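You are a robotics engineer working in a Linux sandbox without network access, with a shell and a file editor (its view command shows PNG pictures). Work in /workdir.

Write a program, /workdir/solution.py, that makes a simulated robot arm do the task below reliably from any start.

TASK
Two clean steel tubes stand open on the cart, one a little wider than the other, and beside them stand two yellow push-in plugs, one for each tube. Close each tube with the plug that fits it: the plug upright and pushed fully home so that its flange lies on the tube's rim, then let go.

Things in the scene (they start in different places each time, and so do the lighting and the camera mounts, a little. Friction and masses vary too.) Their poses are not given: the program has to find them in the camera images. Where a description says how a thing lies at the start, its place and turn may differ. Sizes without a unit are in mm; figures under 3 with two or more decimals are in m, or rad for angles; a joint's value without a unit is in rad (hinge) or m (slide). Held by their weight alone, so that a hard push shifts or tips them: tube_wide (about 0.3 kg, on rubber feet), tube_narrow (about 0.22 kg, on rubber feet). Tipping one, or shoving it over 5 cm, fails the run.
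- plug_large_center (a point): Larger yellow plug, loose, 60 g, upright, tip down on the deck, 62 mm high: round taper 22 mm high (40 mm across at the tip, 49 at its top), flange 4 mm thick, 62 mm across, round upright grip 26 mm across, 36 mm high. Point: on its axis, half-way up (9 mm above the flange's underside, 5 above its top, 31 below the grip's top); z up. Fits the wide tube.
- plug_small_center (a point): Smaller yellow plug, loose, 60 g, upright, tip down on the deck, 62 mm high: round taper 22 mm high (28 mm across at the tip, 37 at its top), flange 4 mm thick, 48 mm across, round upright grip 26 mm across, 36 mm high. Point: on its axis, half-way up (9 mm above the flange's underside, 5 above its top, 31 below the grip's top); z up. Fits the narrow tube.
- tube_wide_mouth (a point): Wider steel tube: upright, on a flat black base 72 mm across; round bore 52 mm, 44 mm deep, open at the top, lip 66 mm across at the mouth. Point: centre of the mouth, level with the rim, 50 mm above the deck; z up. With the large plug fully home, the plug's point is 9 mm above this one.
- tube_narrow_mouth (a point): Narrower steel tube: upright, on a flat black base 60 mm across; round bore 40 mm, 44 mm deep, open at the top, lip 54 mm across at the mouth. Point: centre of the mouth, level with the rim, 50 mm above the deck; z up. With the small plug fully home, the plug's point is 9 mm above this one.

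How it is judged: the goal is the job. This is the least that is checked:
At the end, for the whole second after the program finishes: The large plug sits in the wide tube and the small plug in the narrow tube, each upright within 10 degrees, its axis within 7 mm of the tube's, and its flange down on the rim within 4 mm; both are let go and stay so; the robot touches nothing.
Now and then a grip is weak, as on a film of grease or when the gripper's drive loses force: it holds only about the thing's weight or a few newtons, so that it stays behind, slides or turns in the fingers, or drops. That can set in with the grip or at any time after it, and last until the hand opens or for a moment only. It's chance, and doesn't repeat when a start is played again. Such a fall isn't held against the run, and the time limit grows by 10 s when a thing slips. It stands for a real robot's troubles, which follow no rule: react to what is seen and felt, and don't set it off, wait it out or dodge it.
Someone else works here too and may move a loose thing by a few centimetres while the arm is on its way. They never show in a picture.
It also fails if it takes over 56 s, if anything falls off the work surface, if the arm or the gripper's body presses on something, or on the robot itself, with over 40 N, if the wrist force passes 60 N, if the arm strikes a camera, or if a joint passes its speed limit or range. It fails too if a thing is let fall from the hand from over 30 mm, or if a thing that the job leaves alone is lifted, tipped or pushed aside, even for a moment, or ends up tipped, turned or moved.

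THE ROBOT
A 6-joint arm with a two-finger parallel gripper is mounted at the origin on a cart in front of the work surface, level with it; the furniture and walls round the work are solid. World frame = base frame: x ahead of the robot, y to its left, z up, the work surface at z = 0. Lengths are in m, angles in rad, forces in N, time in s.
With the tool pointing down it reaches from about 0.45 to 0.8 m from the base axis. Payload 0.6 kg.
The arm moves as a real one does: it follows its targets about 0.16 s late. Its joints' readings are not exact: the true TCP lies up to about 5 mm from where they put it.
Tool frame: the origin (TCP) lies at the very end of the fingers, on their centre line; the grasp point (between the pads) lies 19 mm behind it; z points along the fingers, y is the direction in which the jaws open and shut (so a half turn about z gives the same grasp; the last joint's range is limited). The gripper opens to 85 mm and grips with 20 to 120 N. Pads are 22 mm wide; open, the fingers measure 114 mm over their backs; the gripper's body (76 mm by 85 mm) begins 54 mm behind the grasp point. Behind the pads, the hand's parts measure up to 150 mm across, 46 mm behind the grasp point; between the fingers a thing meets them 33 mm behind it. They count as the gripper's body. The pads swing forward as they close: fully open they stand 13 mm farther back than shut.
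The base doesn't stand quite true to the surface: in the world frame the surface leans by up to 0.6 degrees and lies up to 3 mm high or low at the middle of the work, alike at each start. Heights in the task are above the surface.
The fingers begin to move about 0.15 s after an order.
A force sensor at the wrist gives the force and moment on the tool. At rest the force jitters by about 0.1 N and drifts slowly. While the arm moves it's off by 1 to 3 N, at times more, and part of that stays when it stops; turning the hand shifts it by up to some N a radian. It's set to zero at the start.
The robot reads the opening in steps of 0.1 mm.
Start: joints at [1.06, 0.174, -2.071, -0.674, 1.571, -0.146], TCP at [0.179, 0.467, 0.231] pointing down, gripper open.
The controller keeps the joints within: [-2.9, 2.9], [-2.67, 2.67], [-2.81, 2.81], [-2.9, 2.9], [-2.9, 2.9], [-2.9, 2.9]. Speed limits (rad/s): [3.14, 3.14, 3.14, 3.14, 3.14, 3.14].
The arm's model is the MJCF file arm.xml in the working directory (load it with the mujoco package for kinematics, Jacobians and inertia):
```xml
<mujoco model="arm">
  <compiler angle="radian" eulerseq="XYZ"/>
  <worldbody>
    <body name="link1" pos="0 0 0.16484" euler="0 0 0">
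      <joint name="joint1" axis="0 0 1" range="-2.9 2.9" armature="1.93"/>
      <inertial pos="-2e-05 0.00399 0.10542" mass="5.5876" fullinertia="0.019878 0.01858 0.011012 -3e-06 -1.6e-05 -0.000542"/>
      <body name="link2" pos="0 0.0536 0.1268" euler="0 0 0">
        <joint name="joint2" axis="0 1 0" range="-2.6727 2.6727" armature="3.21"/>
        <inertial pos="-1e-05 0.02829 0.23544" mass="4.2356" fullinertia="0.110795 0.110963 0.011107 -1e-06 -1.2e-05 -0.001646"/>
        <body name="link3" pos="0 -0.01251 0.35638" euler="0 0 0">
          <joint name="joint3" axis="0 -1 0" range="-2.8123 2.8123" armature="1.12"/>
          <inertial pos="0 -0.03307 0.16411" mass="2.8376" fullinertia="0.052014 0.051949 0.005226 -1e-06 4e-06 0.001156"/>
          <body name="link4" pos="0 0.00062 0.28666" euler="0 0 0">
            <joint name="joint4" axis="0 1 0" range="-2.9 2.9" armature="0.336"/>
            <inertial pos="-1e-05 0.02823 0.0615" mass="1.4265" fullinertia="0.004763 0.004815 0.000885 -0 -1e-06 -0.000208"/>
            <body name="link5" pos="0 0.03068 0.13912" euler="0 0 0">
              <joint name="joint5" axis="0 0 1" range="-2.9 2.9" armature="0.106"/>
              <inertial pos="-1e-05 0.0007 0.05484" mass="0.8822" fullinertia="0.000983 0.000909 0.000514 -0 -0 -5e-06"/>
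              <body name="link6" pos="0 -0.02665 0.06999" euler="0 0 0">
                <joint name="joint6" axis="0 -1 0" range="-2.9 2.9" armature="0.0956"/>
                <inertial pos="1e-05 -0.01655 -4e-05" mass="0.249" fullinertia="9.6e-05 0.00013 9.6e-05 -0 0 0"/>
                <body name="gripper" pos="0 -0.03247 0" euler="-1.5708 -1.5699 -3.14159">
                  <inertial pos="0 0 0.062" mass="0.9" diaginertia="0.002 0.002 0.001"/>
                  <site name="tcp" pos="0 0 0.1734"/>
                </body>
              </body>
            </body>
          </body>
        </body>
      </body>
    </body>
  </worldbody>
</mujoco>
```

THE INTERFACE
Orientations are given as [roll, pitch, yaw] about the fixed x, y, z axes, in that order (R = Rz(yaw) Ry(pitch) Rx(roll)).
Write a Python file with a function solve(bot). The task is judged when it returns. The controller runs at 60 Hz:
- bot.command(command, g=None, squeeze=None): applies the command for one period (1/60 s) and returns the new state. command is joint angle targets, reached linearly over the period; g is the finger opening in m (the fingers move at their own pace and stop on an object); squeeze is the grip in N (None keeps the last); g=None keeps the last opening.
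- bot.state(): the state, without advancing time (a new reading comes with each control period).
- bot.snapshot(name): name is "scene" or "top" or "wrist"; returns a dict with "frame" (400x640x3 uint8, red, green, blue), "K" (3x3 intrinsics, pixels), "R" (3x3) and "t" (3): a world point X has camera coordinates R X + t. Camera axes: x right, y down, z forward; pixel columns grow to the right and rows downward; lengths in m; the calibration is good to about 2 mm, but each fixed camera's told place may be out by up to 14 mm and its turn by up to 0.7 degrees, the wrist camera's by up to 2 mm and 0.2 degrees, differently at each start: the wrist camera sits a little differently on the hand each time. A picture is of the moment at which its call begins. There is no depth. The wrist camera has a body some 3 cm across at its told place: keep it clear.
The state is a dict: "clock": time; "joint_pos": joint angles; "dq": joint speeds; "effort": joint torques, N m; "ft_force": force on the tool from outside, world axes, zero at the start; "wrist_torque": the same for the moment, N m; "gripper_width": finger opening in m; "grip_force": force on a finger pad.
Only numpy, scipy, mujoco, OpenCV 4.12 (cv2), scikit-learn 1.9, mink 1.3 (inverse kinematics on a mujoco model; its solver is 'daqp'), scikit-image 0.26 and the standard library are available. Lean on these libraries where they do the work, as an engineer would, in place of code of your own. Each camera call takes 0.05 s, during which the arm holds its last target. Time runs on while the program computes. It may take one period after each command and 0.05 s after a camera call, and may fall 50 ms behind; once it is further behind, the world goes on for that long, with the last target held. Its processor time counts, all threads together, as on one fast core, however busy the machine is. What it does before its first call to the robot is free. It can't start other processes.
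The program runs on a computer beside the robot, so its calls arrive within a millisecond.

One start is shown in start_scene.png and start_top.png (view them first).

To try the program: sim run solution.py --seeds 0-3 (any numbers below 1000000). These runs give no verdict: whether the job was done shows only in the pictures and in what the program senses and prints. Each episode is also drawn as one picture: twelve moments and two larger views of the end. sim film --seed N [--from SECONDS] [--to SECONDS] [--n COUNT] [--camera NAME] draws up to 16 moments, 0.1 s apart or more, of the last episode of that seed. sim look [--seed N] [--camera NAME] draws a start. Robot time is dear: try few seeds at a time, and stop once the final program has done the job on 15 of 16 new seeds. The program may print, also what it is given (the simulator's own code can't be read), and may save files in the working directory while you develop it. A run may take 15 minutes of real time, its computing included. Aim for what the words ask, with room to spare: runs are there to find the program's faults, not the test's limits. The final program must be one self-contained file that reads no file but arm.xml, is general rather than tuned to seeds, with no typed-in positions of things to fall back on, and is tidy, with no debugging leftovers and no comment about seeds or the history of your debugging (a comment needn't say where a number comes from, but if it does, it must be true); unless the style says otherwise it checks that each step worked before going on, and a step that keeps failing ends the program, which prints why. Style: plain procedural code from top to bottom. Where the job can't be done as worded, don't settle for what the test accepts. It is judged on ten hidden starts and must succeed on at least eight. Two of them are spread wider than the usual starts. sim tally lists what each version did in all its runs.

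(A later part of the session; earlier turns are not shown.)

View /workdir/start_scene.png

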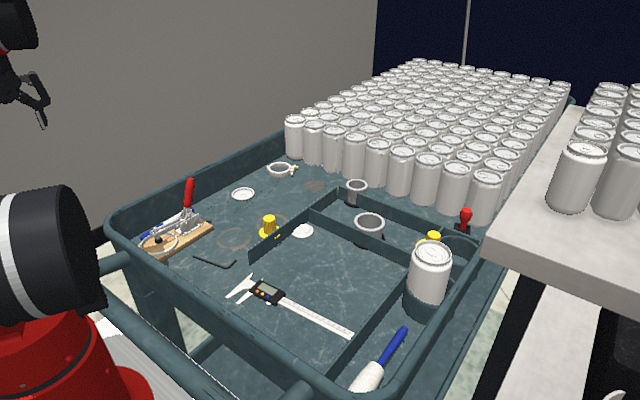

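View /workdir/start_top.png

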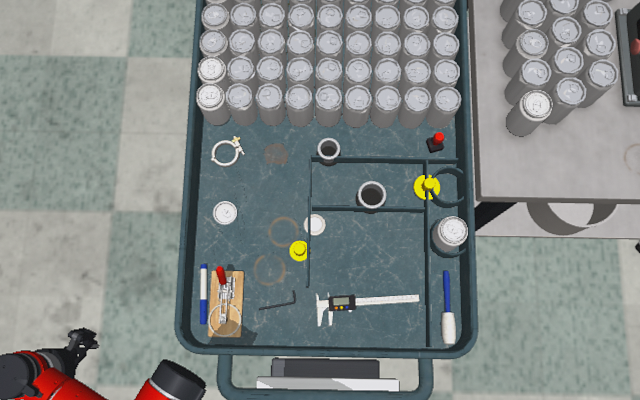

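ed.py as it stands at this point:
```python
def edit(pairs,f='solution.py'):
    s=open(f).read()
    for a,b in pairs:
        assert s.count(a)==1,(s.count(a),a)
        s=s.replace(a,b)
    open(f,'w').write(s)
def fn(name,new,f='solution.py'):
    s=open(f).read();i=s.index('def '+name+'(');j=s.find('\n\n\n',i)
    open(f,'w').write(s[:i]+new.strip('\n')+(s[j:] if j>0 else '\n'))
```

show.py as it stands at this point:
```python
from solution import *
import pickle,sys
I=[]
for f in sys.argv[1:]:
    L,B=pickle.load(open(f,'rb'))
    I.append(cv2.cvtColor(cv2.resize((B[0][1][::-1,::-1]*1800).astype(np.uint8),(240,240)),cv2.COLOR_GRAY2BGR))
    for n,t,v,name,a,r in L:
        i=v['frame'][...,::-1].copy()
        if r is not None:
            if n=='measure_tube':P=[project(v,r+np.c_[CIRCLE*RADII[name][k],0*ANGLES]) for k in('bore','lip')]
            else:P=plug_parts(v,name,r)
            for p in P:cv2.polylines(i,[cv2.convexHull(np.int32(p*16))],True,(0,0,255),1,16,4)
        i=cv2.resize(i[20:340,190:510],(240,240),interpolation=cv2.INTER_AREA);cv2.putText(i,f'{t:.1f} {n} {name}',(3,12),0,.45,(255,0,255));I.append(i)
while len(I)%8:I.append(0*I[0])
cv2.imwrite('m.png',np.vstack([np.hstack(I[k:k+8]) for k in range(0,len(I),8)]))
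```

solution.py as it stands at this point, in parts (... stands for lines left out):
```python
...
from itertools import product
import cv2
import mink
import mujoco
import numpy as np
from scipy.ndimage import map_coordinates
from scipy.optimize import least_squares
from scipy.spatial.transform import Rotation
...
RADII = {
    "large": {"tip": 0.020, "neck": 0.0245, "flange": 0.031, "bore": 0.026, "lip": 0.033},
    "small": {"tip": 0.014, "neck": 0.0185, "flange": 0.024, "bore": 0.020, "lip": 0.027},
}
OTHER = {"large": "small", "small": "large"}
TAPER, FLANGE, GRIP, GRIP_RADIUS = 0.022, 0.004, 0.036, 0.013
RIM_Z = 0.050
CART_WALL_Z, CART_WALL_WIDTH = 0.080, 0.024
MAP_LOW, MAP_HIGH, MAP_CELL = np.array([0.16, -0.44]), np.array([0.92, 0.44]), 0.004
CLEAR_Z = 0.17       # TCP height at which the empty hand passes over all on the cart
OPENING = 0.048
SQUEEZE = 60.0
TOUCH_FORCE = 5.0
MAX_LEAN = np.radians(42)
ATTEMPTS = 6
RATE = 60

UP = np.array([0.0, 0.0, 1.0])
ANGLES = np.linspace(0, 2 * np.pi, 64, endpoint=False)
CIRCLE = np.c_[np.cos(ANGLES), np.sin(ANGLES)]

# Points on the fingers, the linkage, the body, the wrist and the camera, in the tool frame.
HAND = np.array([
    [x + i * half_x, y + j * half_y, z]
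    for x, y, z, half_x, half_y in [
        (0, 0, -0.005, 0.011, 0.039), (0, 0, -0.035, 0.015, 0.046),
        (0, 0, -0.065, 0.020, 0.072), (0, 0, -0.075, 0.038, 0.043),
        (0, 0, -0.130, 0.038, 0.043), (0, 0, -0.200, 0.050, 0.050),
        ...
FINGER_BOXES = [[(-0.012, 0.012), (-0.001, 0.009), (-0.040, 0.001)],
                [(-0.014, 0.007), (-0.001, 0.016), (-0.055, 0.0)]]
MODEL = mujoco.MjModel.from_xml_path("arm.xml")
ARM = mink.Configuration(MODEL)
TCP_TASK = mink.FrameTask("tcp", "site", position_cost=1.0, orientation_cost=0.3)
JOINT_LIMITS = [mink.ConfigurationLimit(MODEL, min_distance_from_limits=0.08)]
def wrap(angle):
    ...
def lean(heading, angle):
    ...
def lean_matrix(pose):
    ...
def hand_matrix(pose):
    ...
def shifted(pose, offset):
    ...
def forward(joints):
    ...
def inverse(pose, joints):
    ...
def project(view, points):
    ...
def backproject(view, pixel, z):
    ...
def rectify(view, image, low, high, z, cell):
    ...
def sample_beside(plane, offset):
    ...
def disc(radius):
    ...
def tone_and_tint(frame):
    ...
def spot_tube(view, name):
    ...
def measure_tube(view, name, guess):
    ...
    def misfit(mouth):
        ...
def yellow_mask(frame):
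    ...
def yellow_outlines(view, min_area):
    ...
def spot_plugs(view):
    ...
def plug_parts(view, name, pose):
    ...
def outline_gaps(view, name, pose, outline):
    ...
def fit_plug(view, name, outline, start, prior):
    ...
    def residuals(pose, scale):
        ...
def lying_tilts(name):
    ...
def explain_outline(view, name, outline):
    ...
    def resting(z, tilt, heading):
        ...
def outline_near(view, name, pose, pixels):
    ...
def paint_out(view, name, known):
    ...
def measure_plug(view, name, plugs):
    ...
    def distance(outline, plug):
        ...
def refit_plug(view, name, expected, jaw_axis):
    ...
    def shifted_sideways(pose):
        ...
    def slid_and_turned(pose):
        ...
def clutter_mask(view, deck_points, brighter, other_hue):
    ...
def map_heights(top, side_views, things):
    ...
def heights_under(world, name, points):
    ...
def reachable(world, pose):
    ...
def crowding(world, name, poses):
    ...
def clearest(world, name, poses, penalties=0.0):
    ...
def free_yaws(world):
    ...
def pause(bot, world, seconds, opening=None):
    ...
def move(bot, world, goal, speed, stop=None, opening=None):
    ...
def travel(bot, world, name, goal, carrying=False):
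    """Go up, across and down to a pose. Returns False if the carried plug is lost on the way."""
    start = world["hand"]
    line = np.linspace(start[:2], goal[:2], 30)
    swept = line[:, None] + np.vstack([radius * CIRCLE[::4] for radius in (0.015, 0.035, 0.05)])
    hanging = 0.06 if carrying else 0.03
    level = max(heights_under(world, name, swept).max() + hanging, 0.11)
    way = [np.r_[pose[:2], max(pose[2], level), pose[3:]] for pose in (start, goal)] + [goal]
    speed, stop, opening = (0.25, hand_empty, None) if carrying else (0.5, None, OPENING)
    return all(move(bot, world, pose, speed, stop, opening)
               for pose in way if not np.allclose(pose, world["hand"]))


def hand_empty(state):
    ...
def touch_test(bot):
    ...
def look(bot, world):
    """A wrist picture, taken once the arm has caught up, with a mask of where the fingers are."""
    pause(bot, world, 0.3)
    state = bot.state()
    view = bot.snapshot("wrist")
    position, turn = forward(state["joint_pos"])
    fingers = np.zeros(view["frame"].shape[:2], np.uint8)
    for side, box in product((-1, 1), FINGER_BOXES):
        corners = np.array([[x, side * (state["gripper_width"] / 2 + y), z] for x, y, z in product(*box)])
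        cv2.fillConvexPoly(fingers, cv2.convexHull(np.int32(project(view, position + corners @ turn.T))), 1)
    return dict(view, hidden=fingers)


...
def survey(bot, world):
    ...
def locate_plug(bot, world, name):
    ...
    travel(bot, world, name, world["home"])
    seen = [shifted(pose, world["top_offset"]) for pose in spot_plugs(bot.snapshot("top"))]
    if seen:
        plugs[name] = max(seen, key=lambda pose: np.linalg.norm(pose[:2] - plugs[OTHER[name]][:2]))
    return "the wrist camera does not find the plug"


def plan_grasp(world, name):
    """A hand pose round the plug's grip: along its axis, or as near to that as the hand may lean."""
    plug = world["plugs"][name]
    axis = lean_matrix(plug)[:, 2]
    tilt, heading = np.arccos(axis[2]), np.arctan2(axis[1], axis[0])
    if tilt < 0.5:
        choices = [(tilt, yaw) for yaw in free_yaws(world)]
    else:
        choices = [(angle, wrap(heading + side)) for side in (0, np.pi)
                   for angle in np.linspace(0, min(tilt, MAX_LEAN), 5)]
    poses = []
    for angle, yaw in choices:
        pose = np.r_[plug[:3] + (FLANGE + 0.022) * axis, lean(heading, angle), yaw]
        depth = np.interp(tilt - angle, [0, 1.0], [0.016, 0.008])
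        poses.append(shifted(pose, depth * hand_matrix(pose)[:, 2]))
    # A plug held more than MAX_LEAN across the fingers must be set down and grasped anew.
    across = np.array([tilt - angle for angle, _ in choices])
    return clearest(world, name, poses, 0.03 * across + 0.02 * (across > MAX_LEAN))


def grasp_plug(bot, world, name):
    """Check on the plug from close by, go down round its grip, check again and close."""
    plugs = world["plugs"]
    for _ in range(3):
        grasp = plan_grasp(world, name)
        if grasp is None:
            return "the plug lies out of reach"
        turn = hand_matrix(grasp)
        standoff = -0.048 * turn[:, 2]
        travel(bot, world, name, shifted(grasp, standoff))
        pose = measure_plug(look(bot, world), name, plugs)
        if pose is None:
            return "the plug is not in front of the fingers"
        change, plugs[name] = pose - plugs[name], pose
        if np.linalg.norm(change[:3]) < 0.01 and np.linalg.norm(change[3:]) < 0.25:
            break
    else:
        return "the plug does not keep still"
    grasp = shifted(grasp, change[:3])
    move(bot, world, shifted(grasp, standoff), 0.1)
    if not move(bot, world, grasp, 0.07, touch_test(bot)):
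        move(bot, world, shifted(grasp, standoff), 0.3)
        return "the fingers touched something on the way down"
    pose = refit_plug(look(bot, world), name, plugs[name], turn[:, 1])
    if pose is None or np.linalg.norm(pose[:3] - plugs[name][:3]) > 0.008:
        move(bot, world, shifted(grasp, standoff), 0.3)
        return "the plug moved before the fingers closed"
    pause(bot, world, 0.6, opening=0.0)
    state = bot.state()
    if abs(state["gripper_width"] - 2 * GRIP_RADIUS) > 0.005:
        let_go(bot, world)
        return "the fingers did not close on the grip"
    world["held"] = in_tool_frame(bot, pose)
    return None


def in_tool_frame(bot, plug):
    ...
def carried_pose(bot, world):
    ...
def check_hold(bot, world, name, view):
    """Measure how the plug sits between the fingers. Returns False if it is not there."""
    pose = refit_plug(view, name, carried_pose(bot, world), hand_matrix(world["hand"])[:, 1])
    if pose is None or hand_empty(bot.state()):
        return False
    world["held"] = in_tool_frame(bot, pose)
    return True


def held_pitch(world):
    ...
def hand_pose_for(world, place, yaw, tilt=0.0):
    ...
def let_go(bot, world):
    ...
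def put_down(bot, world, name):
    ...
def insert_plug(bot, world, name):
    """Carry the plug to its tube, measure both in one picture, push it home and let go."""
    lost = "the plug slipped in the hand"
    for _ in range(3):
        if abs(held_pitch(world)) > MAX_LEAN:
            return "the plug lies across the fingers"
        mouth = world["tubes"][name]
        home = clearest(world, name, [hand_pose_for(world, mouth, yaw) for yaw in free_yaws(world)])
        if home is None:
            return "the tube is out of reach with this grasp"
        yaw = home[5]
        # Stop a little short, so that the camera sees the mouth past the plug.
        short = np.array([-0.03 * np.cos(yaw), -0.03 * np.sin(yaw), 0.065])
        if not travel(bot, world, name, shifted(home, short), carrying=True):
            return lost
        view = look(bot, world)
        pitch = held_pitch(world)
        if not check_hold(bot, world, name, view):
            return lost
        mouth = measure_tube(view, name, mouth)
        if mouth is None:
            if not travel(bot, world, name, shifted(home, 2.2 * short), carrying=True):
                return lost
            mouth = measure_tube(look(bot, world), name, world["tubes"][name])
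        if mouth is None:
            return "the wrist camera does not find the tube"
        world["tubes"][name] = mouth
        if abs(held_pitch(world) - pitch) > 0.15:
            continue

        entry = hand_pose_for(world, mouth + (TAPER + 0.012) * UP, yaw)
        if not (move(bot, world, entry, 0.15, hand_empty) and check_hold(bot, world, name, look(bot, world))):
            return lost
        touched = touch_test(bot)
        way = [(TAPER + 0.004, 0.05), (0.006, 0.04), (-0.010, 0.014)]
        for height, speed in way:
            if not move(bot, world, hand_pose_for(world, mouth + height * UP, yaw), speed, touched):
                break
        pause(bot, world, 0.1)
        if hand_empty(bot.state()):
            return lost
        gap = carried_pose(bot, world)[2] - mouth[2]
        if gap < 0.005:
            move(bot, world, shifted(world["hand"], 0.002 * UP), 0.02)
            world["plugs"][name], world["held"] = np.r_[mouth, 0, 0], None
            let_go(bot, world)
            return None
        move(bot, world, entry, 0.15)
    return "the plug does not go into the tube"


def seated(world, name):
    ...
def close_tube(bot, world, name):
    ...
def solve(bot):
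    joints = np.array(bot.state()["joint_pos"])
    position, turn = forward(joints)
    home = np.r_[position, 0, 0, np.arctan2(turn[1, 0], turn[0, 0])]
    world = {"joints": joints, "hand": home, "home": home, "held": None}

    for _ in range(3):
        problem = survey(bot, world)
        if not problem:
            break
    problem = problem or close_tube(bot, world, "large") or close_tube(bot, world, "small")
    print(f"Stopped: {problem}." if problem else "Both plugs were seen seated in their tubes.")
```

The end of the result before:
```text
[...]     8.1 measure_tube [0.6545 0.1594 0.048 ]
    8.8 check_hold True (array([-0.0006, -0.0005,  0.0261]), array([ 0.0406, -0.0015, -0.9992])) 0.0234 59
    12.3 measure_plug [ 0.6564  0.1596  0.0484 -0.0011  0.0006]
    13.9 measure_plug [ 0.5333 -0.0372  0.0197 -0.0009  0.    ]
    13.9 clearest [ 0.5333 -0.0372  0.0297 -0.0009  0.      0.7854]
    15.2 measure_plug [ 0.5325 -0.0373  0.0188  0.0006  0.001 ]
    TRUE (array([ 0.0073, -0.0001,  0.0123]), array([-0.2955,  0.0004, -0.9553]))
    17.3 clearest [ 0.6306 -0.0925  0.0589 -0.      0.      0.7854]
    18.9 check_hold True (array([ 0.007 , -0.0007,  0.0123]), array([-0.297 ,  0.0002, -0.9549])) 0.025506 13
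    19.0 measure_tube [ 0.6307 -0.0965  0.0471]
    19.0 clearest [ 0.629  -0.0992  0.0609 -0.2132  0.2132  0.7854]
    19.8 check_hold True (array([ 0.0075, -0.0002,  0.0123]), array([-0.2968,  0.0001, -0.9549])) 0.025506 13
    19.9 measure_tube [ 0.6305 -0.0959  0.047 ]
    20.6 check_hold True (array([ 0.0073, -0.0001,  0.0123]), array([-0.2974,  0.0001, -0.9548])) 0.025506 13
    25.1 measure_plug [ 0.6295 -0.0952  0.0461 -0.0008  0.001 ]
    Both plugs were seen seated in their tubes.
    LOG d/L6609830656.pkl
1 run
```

```bash
cd /workdir; python - <<'E'
from ed import *
edit([('np.sin(ANGLES)]\n','np.sin(ANGLES)]\nFOOTPRINT = np.vstack([radius * CIRCLE[::4] for radius in (0.015, 0.03, 0.045)])  # of fingers and plug\n'),
('''    line = np.linspace(start[:2], goal[:2], 30)
    swept = line[:, None] + np.vstack([radius * CIRCLE[::4] for radius in (0.015, 0.035, 0.05)])
''','''    swept = np.linspace(start[:2], goal[:2], 30)[:, None] + FOOTPRINT
''')])
E
python -m pyflakes solution.py 2>&1 | head -3
mk(){ (cat solution.py log_tail.py; echo "WHICH='$1';TILT=$2"; cat drop_tail.py) > drop.py; }
mk small 0; sim run drop.py --seeds 13 > o.txt; mk small 0.7;  sim run drop.py --seeds 18-20 >> o.txt; mk large 1.0;  sim run drop.py --seeds 23 >> o.txt; awk '/^seed/{p=0;print} /peaks/{print} /DROP|Traceback/{p=1} p' o.txt | grep -v -e drawn -e refit
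```

```text
seed 13: ran (38.37 s, 0.78 s of it while the program computed)
  peaks (forces smoothed over 0.04 s; joint_speed as a share of its limit): {'wrist_N': 12.77, 'joint_speed': 0.57}; upsets: ['plug_large was moved 32 mm at 1.3 s']
    DROP
    22.7 s, small plug: the plug slipped in the hand
    23.6 measure_plug [ 0.5435 -0.021   0.0198 -1.1388 -0.1063]
    24.6 measure_plug [ 0.544  -0.0206  0.0197 -1.1389 -0.1064]
    24.6 clearest [ 0.5423 -0.0029  0.0209 -0.5474 -0.0511 -1.4777]
    26.8 measure_plug [ 0.5426 -0.0194  0.0179 -1.1382 -0.0971]
    28.9 clearest [ 0.664   0.0416  0.0637  0.512  -0.2956 -2.0944]
    32.0 check_hold True (array([0.0143, 0.001 , 0.0108]), array([-0.5572, -0.0066, -0.8304])) 0.024336 59
    32.1 measure_tube [0.6549 0.0402 0.047 ]
    32.9 check_hold True (array([0.0142, 0.0008, 0.0108]), array([-0.5571, -0.0059, -0.8304])) 0.024336 59
    37.1 measure_plug [ 0.6567  0.0411  0.0455  0.0016 -0.0005]
    Both plugs were seen seated in their tubes.
    LOG d/L6702425205.pkl
seed 18: ran (42.13 s, 2.79 s of it while the program computed)
  peaks (forces smoothed over 0.04 s; joint_speed as a share of its limit): {'wrist_N': 24.24, 'joint_speed': 0.53}; upsets: ['plug_large was moved 35 mm at 2.1 s']
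    DROP
    18.7 s, small plug: the plug slipped in the hand
    20.1 measure_plug [ 0.5157  0.1228  0.0214 -1.0952  0.3281]
    20.1 clearest [ 0.5208  0.1398  0.0226 -0.5267  0.1578  1.2797]
    21.8 measure_plug [ 0.5142  0.1241  0.0217 -1.0853  0.3625]
    22.7 s, small plug: the fingers touched something on the way down
    24.2 measure_plug [ 0.5154  0.1227  0.0209 -1.0967  0.322 ]
    24.2 clearest [ 0.5204  0.1397  0.0221 -0.5275  0.1549  1.2852]
    25.8 measure_plug [ 0.5143  0.124   0.0217 -1.0884  0.3526]
    26.8 s, small plug: the fingers touched something on the way down
    28.3 measure_plug [ 0.5153  0.1226  0.0206 -1.097   0.3211]
    28.3 clearest [ 0.5203  0.1397  0.0218 -0.5276  0.1545  1.286 ]
    29.9 measure_plug [ 0.5142  0.1238  0.0215 -1.0863  0.3589]
    30.9 s, small plug: the fingers touched something on the way down
    32.6 measure_plug [ 0.5154  0.1226  0.0205 -1.0971  0.3205]
    32.6 clearest [ 0.5203  0.1396  0.0217 -0.5277  0.1542  1.2866]
    34.1 measure_plug [ 0.5143  0.1241  0.0218 -1.0868  0.3575]
    35.1 s, small plug: the fingers touched something on the way down
    36.6 measure_plug [ 0.5153  0.1226  0.0207 -1.0972  0.3209]
    36.6 clearest [ 0.5203  0.1397  0.0219 -0.5277  0.1543  1.2863]
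    38.1 measure_plug [ 0.5142  0.1239  0.0216 -1.0876  0.3552]
    39.2 s, small plug: the fingers touched something on the way down
    40.8 measure_plug [ 0.5153  0.1227  0.0208 -1.097   0.3203]
    Stopped: the small plug is not in its tube after 6 attempts.
    LOG d/L6779555056.pkl
seed 19: ran (70.43 s, 2.37 s of it while the program computed)
  peaks (forces smoothed over 0.04 s; joint_speed as a share of its limit): {'wrist_N': 19.18, 'joint_speed': 0.76}
    DROP
    19.6 s, small plug: the plug slipped in the hand
    20.8 measure_plug [ 0.5278  0.1482  0.0215 -1.804  -0.4798]
    22.0 measure_plug [ 0.5284  0.1489  0.0232 -1.7989 -0.4998]
    22.0 clearest [ 0.5221  0.1714  0.0078 -0.1766 -0.0491  1.8418]
    23.7 measure_plug [ 0.5282  0.1474  0.0219 -1.8077 -0.4688]
    25.9 s, small plug: the plug lies across the fingers
    25.9 clearest [ 0.4771 -0.0636  0.0217  0.5201  0.1445  1.8418]
    32.3 measure_plug [ 0.4883 -0.0914  0.0175 -1.1004 -0.3097]
    32.3 clearest [ 0.4842 -0.0768  0.0189 -0.7056 -0.1986  1.8451]
    34.0 measure_plug [ 0.4866 -0.0893  0.019  -0.9488 -0.6395]
    34.0 clearest [ 0.4781 -0.0767  0.0203 -0.6078 -0.4097  2.1639]
    35.9 measure_plug [ 0.4871 -0.0907  0.0185 -1.0909 -0.3334]
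    35.9 clearest [ 0.4827 -0.0763  0.0199 -0.701  -0.2143  1.8674]
    37.9 measure_plug [ 0.4863 -0.0893  0.0192 -1.1185 -0.2414]
    40.0 clearest [0.6094 0.0577 0.0602 0.3925 0.12   1.8674]
    42.5 check_hold True (array([-0.0082, -0.0014,  0.0125]), array([ 0.3979,  0.0757, -0.9143])) 0.024219 60
    42.6 measure_tube [0.6108 0.0538 0.0454]
    43.4 check_hold True (array([-0.0084, -0.001 ,  0.0124]), array([ 0.3976,  0.0757, -0.9144])) 0.024219 60
    45.3 clearest [0.6109 0.0568 0.0602 0.3923 0.1199 1.8674]
    46.7 check_hold True (array([-0.0082, -0.0011,  0.0125]), array([ 0.3974,  0.0757, -0.9145])) 0.024219 60
    46.8 measure_tube [0.6108 0.0538 0.0454]
    47.6 check_hold True (array([-0.0084, -0.0009,  0.0124]), array([ 0.3972,  0.0757, -0.9146])) 0.024219 60
    49.6 clearest [0.6109 0.0568 0.0601 0.3918 0.1197 1.8674]
    51.0 check_hold True (array([-0.0082, -0.0012,  0.0125]), array([ 0.3969,  0.0757, -0.9147])) 0.024219 60
    51.0 measure_tube [0.6107 0.0538 0.0455]
    51.8 check_hold True (array([-0.0084, -0.0011,  0.0124]), array([ 0.3966,  0.0757, -0.9148])) 0.024219 60
    53.8 s, small plug: the plug does not go into the tube
    53.8 clearest [ 0.4967 -0.075   0.0322  0.3912  0.1196  1.8674]
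    59.3 measure_plug [ 0.5002 -0.0764  0.0174 -0.0011 -0.0011]
    59.3 clearest [ 0.5002 -0.0764  0.0274 -0.0011 -0.0011  1.8674]
    60.1 measure_plug [ 0.5    -0.0767  0.0174 -0.0006 -0.002 ]
    62.3 clearest [ 0.6113  0.0538  0.0556 -0.      0.      1.5708]
    64.7 check_hold True (array([-0.0006, -0.0007,  0.01  ]), array([-0.0013, -0.0007, -1.    ])) 0.024569999999999998 59
    64.7 measure_tube [0.6104 0.054  0.0462]
    65.5 check_hold True (array([-0.0002, -0.0006,  0.0101]), array([-0.001 , -0.0009, -1.    ])) 0.024569999999999998 59
    69.1 measure_plug [ 0.6114  0.0541  0.0445 -0.0008 -0.    ]
    Both plugs were seen seated in their tubes.
    LOG d/L6858854051.pkl
seed 20: ran (40.81 s, 0.84 s of it while the program computed)
  peaks (forces smoothed over 0.04 s; joint_speed as a share of its limit): {'wrist_N': 15.5, 'joint_speed': 0.62}; upsets: ['plug_large was moved 26 mm at 1.4 s']
    DROP
    24.4 s, small plug: the plug slipped in the hand
    25.6 measure_plug [ 0.4809 -0.0256  0.0214  1.1194  0.2334]
    25.6 clearest [ 0.484  -0.0404  0.0227  0.7176  0.1496  1.7764]
    27.3 measure_plug [ 0.4801 -0.026   0.0178  1.1187  0.231 ]
    29.5 clearest [ 0.516   0.1846  0.0601  0.3945  0.1057 -1.309 ]
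    34.4 check_hold True (array([0.0106, 0.    , 0.0109]), array([-0.3968, -0.001 , -0.9179])) 0.024336 59
    34.5 measure_tube [0.5196 0.1842 0.0489]
    35.2 check_hold True (array([0.0105, 0.0002, 0.011 ]), array([-0.3965, -0.0009, -0.918 ])) 0.024336 59
    39.5 measure_plug [ 0.5211  0.1856  0.0459  0.0012 -0.0009]
    Both plugs were seen seated in their tubes.
    LOG d/L6768766157.pkl
seed 23: ran (35.19 s, 0.99 s of it while the program computed)
  peaks (forces smoothed over 0.04 s; joint_speed as a share of its limit): {'wrist_N': 12.5, 'joint_speed': 0.76}; upsets: ['plug_large was moved 27 mm at 1.8 s']
    DROP
    9.9 s, large plug: the plug slipped in the hand
    11.4 measure_plug [ 0.6496 -0.017   0.0216  0.0004 -0.0001]
    11.4 clearest [ 0.6496 -0.017   0.0316  0.0004 -0.0001  0.5236]
    12.7 measure_plug [ 0.6488 -0.0175  0.0205 -0.0007  0.0014]
    14.8 clearest [ 0.6743  0.0429  0.0576  0.      0.     -0.5236]
    17.3 check_hold True (array([-0.0005,  0.    ,  0.0105]), array([ 0.0036, -0.0002, -1.    ])) 0.024453 59
    17.3 measure_tube [0.6733 0.0457 0.0493]
    18.0 check_hold True (array([-0.0006,  0.0001,  0.0105]), array([ 0.004, -0.   , -1.   ])) 0.024453 59
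    21.8 measure_plug [0.6748 0.0458 0.0479 0.0004 0.0009]
    23.4 measure_plug [0.4565 0.0589 0.0213 0.0007 0.0014]
    23.4 clearest [ 0.4565  0.0589  0.0313  0.0007  0.0014 -0.5236]
    24.4 measure_plug [0.4561 0.0589 0.0206 0.0007 0.0015]
    26.6 clearest [ 0.6785 -0.082   0.0573 -0.      0.      0.    ]
    28.9 check_hold True (array([-0.0008,  0.0003,  0.0109]), array([ 0.0031,  0.0007, -1.    ])) 0.024453 59
    29.0 measure_tube [ 0.6775 -0.0837  0.0473]
    29.8 check_hold True (array([-0.0008,  0.0002,  0.0109]), array([ 0.0032,  0.0006, -1.    ])) 0.024453 59
    33.9 measure_plug [ 0.6787 -0.0841  0.0461  0.0001 -0.0002]
    Both plugs were seen seated in their tubes.
    LOG d/L6930310064.pkl
```

```bash
cd /workdir; sim film --seed 18 --from 21.8 --to 22.6 --n 2 --camera scene;  cp $(ls -t pics/* | head -1) a.png; sim film --seed 18 --from 21.8 --to 22.4 --n 2 --camera wrist; cp $(ls -t pics/* | head -1) b.png; python -c "
import cv2,numpy as np
cv2.imwrite('m2.png',np.vstack([cv2.imread('a.png'),cv2.imread('b.png')]))"; python show.py d/L6858854051.pkl;  python -c "
import cv2;cv2.imwrite('m.png',cv2.imread('m.png')[240:720])"
```

View /workdir/m2.png

View /workdir/m.png

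```text
picture: /workdir/pics/part_1_18.png
picture: /workdir/pics/part_2_18.png
```

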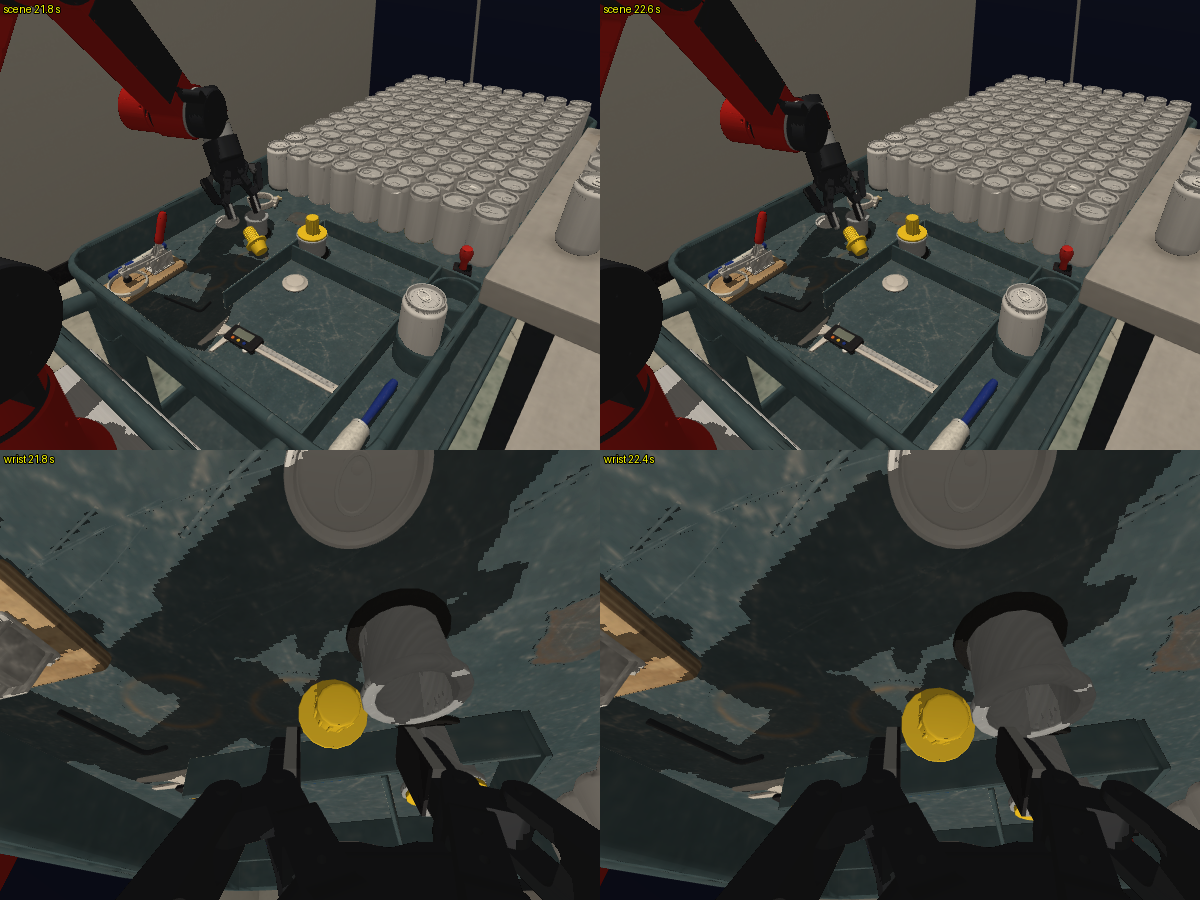

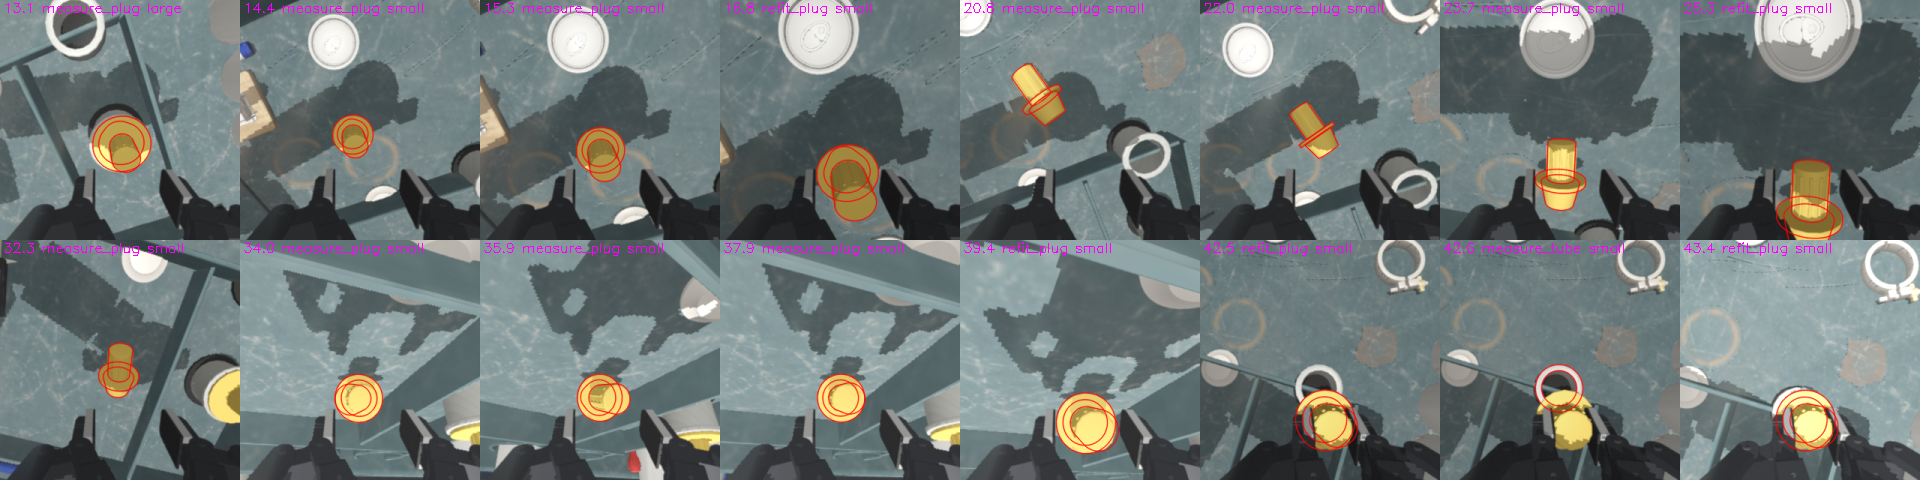

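```bash
cd /workdir; python - <<'E'
from ed import *
fn('plan_grasp','''
def plan_grasp(world, name):
    """A hand pose round the plug's grip: along its axis, or as near to that as the hand may lean."""
    plug = world["plugs"][name]
    axis = lean_matrix(plug)[:, 2]
    tilt, heading = np.arccos(axis[2]), np.arctan2(axis[1], axis[0])
    if tilt < 0.5:
        choices = product([tilt], free_yaws(world), [0.0])
    else:
        choices = product(np.linspace(0, min(tilt, MAX_LEAN), 5),
                          [heading, wrap(heading + np.pi)], [0.0, -0.007, 0.007])
    poses, penalties = [], []
    for angle, yaw, aside in choices:
        across = tilt - angle
        pose = np.r_[plug[:3] + (FLANGE + 0.022) * axis, lean(heading, angle), yaw]
        pose = shifted(pose, hand_matrix(pose) @ [0, aside, np.interp(across, [0, 1], [0.016, 0.008])])
        needs_second_grasp = across > MAX_LEAN
        seen_end_on = yaw == heading and not needs_second_grasp
        blocked = sum(np.linalg.norm(pose[:3] - tried[:3]) < 0.02 and np.linalg.norm(pose[3:5] - tried[3:5]) < 0.25
                      and abs(np.sin(yaw - tried[5])) < 0.4 for tried in world["blocked"])
        poses.append(pose)
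        penalties.append(0.03 * across + 0.3 * abs(aside) + 0.02 * needs_second_grasp
                         + 0.015 * seen_end_on + 0.1 * blocked)
    return clearest(world, name, poses, np.array(penalties))
''')
edit([('''        change, plugs[name] = pose - plugs[name], pose
        if np.linalg.norm(change[:3]) < 0.01 and np.linalg.norm(change[3:]) < 0.25:
            break
''','''        change = pose[:3] - plugs[name][:3]
        if np.linalg.norm(change) < 0.01:
            break
        plugs[name] = pose
'''),
('    grasp = shifted(grasp, change[:3])\n','    grasp, plugs[name] = shifted(grasp, change), shifted(plugs[name], change)\n'),
('''touch_test(bot)):
        move(bot, world, shifted(grasp''','''touch_test(bot)):
        world["blocked"].append(grasp)
        move(bot, world, shifted(grasp'''),
('"held": None}','"held": None, "blocked": []}'),
('''    state = bot.state()
    if abs(state["gripper_width"] - 2''','''    if abs(bot.state()["gripper_width"] - 2'''),
('''    world["held"] = in_tool_frame(bot, pose)
    return None''','''    # The jaws bring the plug into their middle plane.
    place, axis = (vector * [1, 0, 1] for vector in in_tool_frame(bot, pose))
    world["held"] = place, axis / np.linalg.norm(axis)
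    return None'''),
('''        gap = carried_pose(bot, world)[2] - mouth[2]
        if gap < 0.005:''','''        # With most of its taper in the bore the plug is safe to let go; the next look judges its seat.
        if carried_pose(bot, world)[2] - mouth[2] < 0.4 * TAPER:''')])
E
mk(){ (cat solution.py log_tail.py; echo "WHICH='$1';TILT=$2"; cat drop_tail.py) > drop.py; }
mk small 0.7;  sim run drop.py --seeds 18-19 > o.txt; awk '/^seed/{p=0;print} /peaks/{print} /DROP|Traceback/{p=1} p' o.txt | grep -v -e drawn -e refit; sed -n '/--- moving/,$p' solution.py
```

```text
seed 18: stopped at 34.28 s: the arm or the gripper's body pressed on something with over 40 N (arm forearm on cart_c2) (34.28 s, 1.05 s of it while the program computed)
  peaks (forces smoothed over 0.04 s; joint_speed as a share of its limit): {'wrist_N': 17.59, 'joint_speed': 0.76}; upsets: ['plug_large was moved 35 mm at 2.1 s']
    DROP
    18.8 s, small plug: the plug slipped in the hand
    20.1 measure_plug [ 0.4723  0.0928  0.0236  0.5863 -1.7726]
    21.1 measure_plug [ 0.4728  0.0928  0.024   0.5718 -1.7774]
    21.1 clearest [ 0.4519  0.0861  0.009   0.1123 -0.3489  0.3113]
    23.3 measure_plug [ 0.47    0.0934  0.0217  0.5606 -1.7802]
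    25.4 s, small plug: the plug lies across the fingers
    25.4 clearest [ 0.5269 -0.1096  0.024  -0.1088  0.3382  0.3113]
    32.0 measure_plug [ 0.5539 -0.102   0.0212  0.3356 -1.0941]
    32.0 clearest [ 0.5394 -0.1064  0.0225  0.2149 -0.7008  0.2976]
    33.6 measure_plug [ 0.5521 -0.1022  0.0175  0.3325 -1.095 ]
    LOG d/L7086210618.pkl
seed 19: ran (36.88 s, 0.78 s of it while the program computed)
  peaks (forces smoothed over 0.04 s; joint_speed as a share of its limit): {'wrist_N': 15.65, 'joint_speed': 0.76}
    DROP
    19.8 s, small plug: the plug slipped in the hand
    20.9 measure_plug [ 0.5682  0.1328  0.0192 -0.9287  0.6678]
    20.9 clearest [ 0.5714  0.1492  0.0205 -0.5951  0.428  -2.1942]
    25.4 measure_plug [ 0.5683  0.1315  0.0163 -0.9342  0.6574]
    27.5 clearest [ 0.6129  0.0568  0.0593  0.3334 -0.2397 -2.1942]
    30.5 check_hold True (array([ 0.0078, -0.0012,  0.0147]), array([-0.3173,  0.0006, -0.9483])) 0.024219 60
    30.6 measure_tube [0.6129 0.0545 0.0472]
    31.4 check_hold True (array([ 0.0079, -0.001 ,  0.0151]), array([-0.3167,  0.0004, -0.9485])) 0.024219 60
    35.6 measure_plug [ 0.6145  0.055   0.0446  0.0016 -0.0005]
    Both plugs were seen seated in their tubes.
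    LOG d/L7092271984.pkl
# ---------------------------------------------------------------- moving

def pause(bot, world, seconds, opening=None):
    for _ in range(round(seconds * RATE)):
        bot.command(world["joints"], opening, SQUEEZE)


def move(bot, world, goal, speed, stop=None, opening=None):
    """Move smoothly in a straight line at a peak speed. Returns False if stop(state) ended it."""
    start = world["hand"]
    change = goal - start
    length, angle = np.linalg.norm(change[:3]), np.linalg.norm(change[3:])
    seconds = max(np.pi / 2 * length / speed, np.pi / 2 * angle / 1.6,
                  1.8 * np.sqrt(length), 0.8 * np.sqrt(angle), 0.1)
    for phase in np.linspace(0, np.pi, round(seconds * RATE) + 1)[1:]:
        world["hand"] = start + change * (1 - np.cos(phase)) / 2
        step = inverse(world["hand"], world["joints"]) - world["joints"]
        world["joints"] = world["joints"] + step / max(1.0, np.abs(step).max() * RATE / 2.4)
        state = bot.command(world["joints"], opening)
        if stop and stop(state):
            return False
    return True


def travel(bot, world, name, goal, carrying=False):
    """Go up, across and down to a pose. Returns False if the carried plug is lost on the way."""
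    start = world["hand"]
    swept = np.linspace(start[:2], goal[:2], 30)[:, None] + FOOTPRINT
    hanging = 0.06 if carrying else 0.03
    level = max(heights_under(world, name, swept).max() + hanging, 0.11)
    way = [np.r_[pose[:2], max(pose[2], level), pose[3:]] for pose in (start, goal)] + [goal]
    speed, stop, opening = (0.25, hand_empty, None) if carrying else (0.5, None, OPENING)
    return all(move(bot, world, pose, speed, stop, opening)
               for pose in way if not np.allclose(pose, world["hand"]))


def hand_empty(state):
    return state["gripper_width"] < 0.018


def touch_test(bot):
    """A test for a force on the tool beyond the present one."""
    rest = np.array(bot.state()["ft_force"])
    return lambda state: np.linalg.norm(state["ft_force"] - rest) > TOUCH_FORCE


def look(bot, world):
    """A wrist picture, taken once the arm has caught up, with a mask of where the fingers are."""
    pause(bot, world, 0.3)
    state = bot.state()
    view = bot.snapshot("wrist")
    position, turn = forward(state["joint_pos"])
    fingers = np.zeros(view["frame"].shape[:2], np.uint8)
    for side, box in product((-1, 1), FINGER_BOXES):
        corners = np.array([[x, side * (state["gripper_width"] / 2 + y), z] for x, y, z in product(*box)])
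        cv2.fillConvexPoly(fingers, cv2.convexHull(np.int32(project(view, position + corners @ turn.T))), 1)
    return dict(view, hidden=fingers)


# ---------------------------------------------------------------- the steps of the job
# Each step returns None if it worked, or else what went wrong.

def survey(bot, world):
    """Find all four things from above, and correct that camera's offset with the wrist camera."""
    top, scene = bot.snapshot("top"), bot.snapshot("scene")
    tubes = {name: spot_tube(top, name) for name in RADII}
    plugs = dict(zip(RADII, spot_plugs(top)))
    if len(plugs) < 2 or any(mouth is None for mouth in tubes.values()):
        return "the top camera does not show two plugs and two tubes"
    above = np.r_[tubes["large"][:2], CLEAR_Z, 0, 0, world["home"][5]]
    move(bot, world, above, 0.5, opening=OPENING)
    wrist = look(bot, world)
    mouth = measure_tube(wrist, "large", tubes["large"])
    if mouth is None:
        move(bot, world, world["home"], 0.5)
        return "the wrist camera does not confirm the wide tube"
    offset = world["top_offset"] = mouth - tubes["large"]
    world["tubes"] = {name: place + offset for name, place in tubes.items()}
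    world["plugs"] = {name: shifted(pose, offset) for name, pose in plugs.items()}
    top = dict(top, t=top["t"] - top["R"] @ offset)
    world["heights"] = map_heights(top, [scene, wrist], [*world["tubes"].values(), *world["plugs"].values()])
    return None


def locate_plug(bot, world, name):
    """Measure a plug from above where it was last known, or else from higher up."""
    plugs = world["plugs"]
    height = 0.12
    for _ in range(4):
        above = np.r_[plugs[name][:2], height, 0, 0, np.clip(world["hand"][5], -2.1, 2.1)]
        travel(bot, world, name, above)
        pose = measure_plug(look(bot, world), name, plugs)
        if pose is not None:
            plugs[name] = pose
            if np.linalg.norm(pose[:2] - above[:2]) < 0.05 and height < CLEAR_Z:
                return None
            height = 0.12
        elif height < CLEAR_Z:
            height = 0.26
        else:
            break
    travel(bot, world, name, world["home"])
    seen = [shifted(pose, world["top_offset"]) for pose in spot_plugs(bot.snapshot("top"))]
    if seen:
        plugs[name] = max(seen, key=lambda pose: np.linalg.norm(pose[:2] - plugs[OTHER[name]][:2]))
    return "the wrist camera does not find the plug"


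def plan_grasp(world, name):
    """A hand pose round the plug's grip: along its axis, or as near to that as the hand may lean."""
    plug = world["plugs"][name]
    axis = lean_matrix(plug)[:, 2]
    tilt, heading = np.arccos(axis[2]), np.arctan2(axis[1], axis[0])
    if tilt < 0.5:
        choices = product([tilt], free_yaws(world), [0.0])
    else:
        choices = product(np.linspace(0, min(tilt, MAX_LEAN), 5),
                          [heading, wrap(heading + np.pi)], [0.0, -0.007, 0.007])
    poses, penalties = [], []
    for angle, yaw, aside in choices:
        across = tilt - angle
        pose = np.r_[plug[:3] + (FLANGE + 0.022) * axis, lean(heading, angle), yaw]
        pose = shifted(pose, hand_matrix(pose) @ [0, aside, np.interp(across, [0, 1], [0.016, 0.008])])
        needs_second_grasp = across > MAX_LEAN
        seen_end_on = yaw == heading and not needs_second_grasp
        blocked = sum(np.linalg.norm(pose[:3] - tried[:3]) < 0.02 and np.linalg.norm(pose[3:5] - tried[3:5]) < 0.25
                      and abs(np.sin(yaw - tried[5])) < 0.4 for tried in world["blocked"])
        poses.append(pose)
        penalties.append(0.03 * across + 0.3 * abs(aside) + 0.02 * needs_second_grasp
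                         + 0.015 * seen_end_on + 0.1 * blocked)
    return clearest(world, name, poses, np.array(penalties))


def grasp_plug(bot, world, name):
    """Check on the plug from close by, go down round its grip, check again and close."""
    plugs = world["plugs"]
    for _ in range(3):
        grasp = plan_grasp(world, name)
        if grasp is None:
            return "the plug lies out of reach"
        turn = hand_matrix(grasp)
        standoff = -0.048 * turn[:, 2]
        travel(bot, world, name, shifted(grasp, standoff))
        pose = measure_plug(look(bot, world), name, plugs)
        if pose is None:
            return "the plug is not in front of the fingers"
        change = pose[:3] - plugs[name][:3]
        if np.linalg.norm(change) < 0.01:
            break
        plugs[name] = pose
    else:
        return "the plug does not keep still"
    grasp, plugs[name] = shifted(grasp, change), shifted(plugs[name], change)
    move(bot, world, shifted(grasp, standoff), 0.1)
    if not move(bot, world, grasp, 0.07, touch_test(bot)):
        world["blocked"].append(grasp)
        move(bot, world, shifted(grasp, standoff), 0.3)
        return "the fingers touched something on the way down"
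    pose = refit_plug(look(bot, world), name, plugs[name], turn[:, 1])
    if pose is None or np.linalg.norm(pose[:3] - plugs[name][:3]) > 0.008:
        move(bot, world, shifted(grasp, standoff), 0.3)
        return "the plug moved before the fingers closed"
    pause(bot, world, 0.6, opening=0.0)
    if abs(bot.state()["gripper_width"] - 2 * GRIP_RADIUS) > 0.005:
        let_go(bot, world)
        return "the fingers did not close on the grip"
    # The jaws bring the plug into their middle plane.
    place, axis = (vector * [1, 0, 1] for vector in in_tool_frame(bot, pose))
    world["held"] = place, axis / np.linalg.norm(axis)
    return None


def in_tool_frame(bot, plug):
    """A plug's place and axis as the hand sees them."""
    position, turn = forward(bot.state()["joint_pos"])
    return turn.T @ (plug[:3] - position), turn.T @ lean_matrix(plug)[:, 2]


def carried_pose(bot, world):
    """Where the held plug is now, if it has not slipped since it was last seen."""
    position, turn = forward(bot.state()["joint_pos"])
    place, axis = (turn @ vector for vector in world["held"])
    return np.r_[position + place, lean(np.arctan2(axis[1], axis[0]), np.arccos(np.clip(axis[2], -1, 1)))]


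def check_hold(bot, world, name, view):
    """Measure how the plug sits between the fingers. Returns False if it is not there."""
    pose = refit_plug(view, name, carried_pose(bot, world), hand_matrix(world["hand"])[:, 1])
    if pose is None or hand_empty(bot.state()):
        return False
    world["held"] = in_tool_frame(bot, pose)
    return True


def held_pitch(world):
    """The angle between the held plug and the fingers; zero if too small for the camera to tell."""
    axis = world["held"][1]
    pitch = np.arctan2(axis[0], -axis[2])
    return pitch if abs(pitch) > 0.09 else 0.0


def hand_pose_for(world, place, yaw, tilt=0.0):
    """The hand pose that brings the held plug to a place, tilted by tilt towards yaw."""
    pose = np.r_[place, lean(yaw, tilt - held_pitch(world)), yaw]
    return shifted(pose, -hand_matrix(pose) @ world["held"][0])


def let_go(bot, world):
    pause(bot, world, 0.45, opening=OPENING)
    move(bot, world, shifted(world["hand"], -0.05 * hand_matrix(world["hand"])[:, 2]), 0.2)


def put_down(bot, world, name):
    """Set the held plug on free deck for a new grasp: standing if the hand can lean that far, else grip up."""
    pitch = held_pitch(world)
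    tilt = 0.0 if abs(pitch) < MAX_LEAN else np.sign(pitch) * lying_tilts(name)[0]
    deck = world["tubes"][name][2] - RIM_Z
    z = deck + (RADII[name]["flange"] * abs(np.sin(tilt)) if tilt else TAPER)
    middle = np.mean([thing[:2] for thing in (*world["tubes"].values(), *world["plugs"].values())], axis=0)
    spots = middle + np.vstack([radius * CIRCLE[::4] for radius in np.linspace(0.03, 0.18, 6)])
    clutter = heights_under(world, name, spots[:, None] + FOOTPRINT).max(axis=1)
    spots = spots[clutter < clutter.min() + 0.003]
    poses = np.array([hand_pose_for(world, np.r_[spot, z], yaw, tilt)
                      for spot in spots for yaw in free_yaws(world)[::2]])
    next_grasps = [np.r_[pose[:3], lean(pose[5], tilt / 2), pose[5]] for pose in poses]
    detour = np.linalg.norm(poses[:, :2] - world["hand"][:2], axis=1)
    goal = clearest(world, name, poses, crowding(world, name, next_grasps) + 0.02 * detour)
    if goal is None:
        return "there is no place within reach to put the plug down"
    if not travel(bot, world, name, shifted(goal, 0.035 * UP), carrying=True):
        return "the plug slipped out of the hand"
    pause(bot, world, 0.2)
    move(bot, world, shifted(goal, -0.005 * UP), 0.045, touch_test(bot))
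    move(bot, world, shifted(world["hand"], 0.003 * UP), 0.1)
    world["plugs"][name], world["held"] = carried_pose(bot, world), None
    let_go(bot, world)
    return None


def insert_plug(bot, world, name):
    """Carry the plug to its tube, measure both in one picture, push it home and let go."""
    lost = "the plug slipped in the hand"
    for _ in range(3):
        if abs(held_pitch(world)) > MAX_LEAN:
            return "the plug lies across the fingers"
        mouth = world["tubes"][name]
        home = clearest(world, name, [hand_pose_for(world, mouth, yaw) for yaw in free_yaws(world)])
        if home is None:
            return "the tube is out of reach with this grasp"
        yaw = home[5]
        # Stop a little short, so that the camera sees the mouth past the plug.
        short = np.array([-0.03 * np.cos(yaw), -0.03 * np.sin(yaw), 0.065])
        if not travel(bot, world, name, shifted(home, short), carrying=True):
            return lost
        view = look(bot, world)
        pitch = held_pitch(world)
        if not check_hold(bot, world, name, view):
            return lost
        mouth = measure_tube(view, name, mouth)
        if mouth is None:
            if not travel(bot, world, name, shifted(home, 2.2 * short), carrying=True):
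                return lost
            mouth = measure_tube(look(bot, world), name, world["tubes"][name])
        if mouth is None:
            return "the wrist camera does not find the tube"
        world["tubes"][name] = mouth
        if abs(held_pitch(world) - pitch) > 0.15:
            continue

        entry = hand_pose_for(world, mouth + (TAPER + 0.012) * UP, yaw)
        if not (move(bot, world, entry, 0.15, hand_empty) and check_hold(bot, world, name, look(bot, world))):
            return lost
        touched = touch_test(bot)
        way = [(TAPER + 0.004, 0.05), (0.006, 0.04), (-0.010, 0.014)]
        for height, speed in way:
            if not move(bot, world, hand_pose_for(world, mouth + height * UP, yaw), speed, touched):
                break
        pause(bot, world, 0.1)
        if hand_empty(bot.state()):
            return lost
        # With most of its taper in the bore the plug is safe to let go; the next look judges its seat.
        if carried_pose(bot, world)[2] - mouth[2] < 0.4 * TAPER:
            move(bot, world, shifted(world["hand"], 0.002 * UP), 0.02)
            world["plugs"][name], world["held"] = np.r_[mouth, 0, 0], None
            let_go(bot, world)
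            return None
        move(bot, world, entry, 0.15)
    return "the plug does not go into the tube"


def seated(world, name):
    plug, mouth = world["plugs"][name], world["tubes"][name]
    return (np.linalg.norm(plug[:2] - mouth[:2]) < 0.006 and abs(plug[2] - mouth[2]) < 0.004
            and np.linalg.norm(plug[3:]) < 0.1)


def close_tube(bot, world, name):
    """Pick and insert a plug until it is seen to sit in its tube."""
    for attempt in range(ATTEMPTS + 1):
        problem = locate_plug(bot, world, name)
        if not problem and seated(world, name):
            return None
        if attempt == ATTEMPTS:
            break
        problem = problem or grasp_plug(bot, world, name) or insert_plug(bot, world, name)
        if problem:
            print(f"{bot.state()['clock']:.1f} s, {name} plug: {problem}")
        if world["held"] and not hand_empty(bot.state()):
            problem = put_down(bot, world, name)
            if problem and not hand_empty(bot.state()):
                return problem
        if world["held"]:
            world["plugs"][name], world["held"] = np.r_[carried_pose(bot, world)[:2], TAPER, 0, 0], None
    return f"the {name} plug is not in its tube after {ATTEMPTS} attempts"


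def solve(bot):
    joints = np.array(bot.state()["joint_pos"])
    position, turn = forward(joints)
    home = np.r_[position, 0, 0, np.arctan2(turn[1, 0], turn[0, 0])]
    world = {"joints": joints, "hand": home, "home": home, "held": None, "blocked": []}

    for _ in range(3):
        problem = survey(bot, world)
        if not problem:
            break
    problem = problem or close_tube(bot, world, "large") or close_tube(bot, world, "small")
    print(f"Stopped: {problem}." if problem else "Both plugs were seen seated in their tubes.")
```

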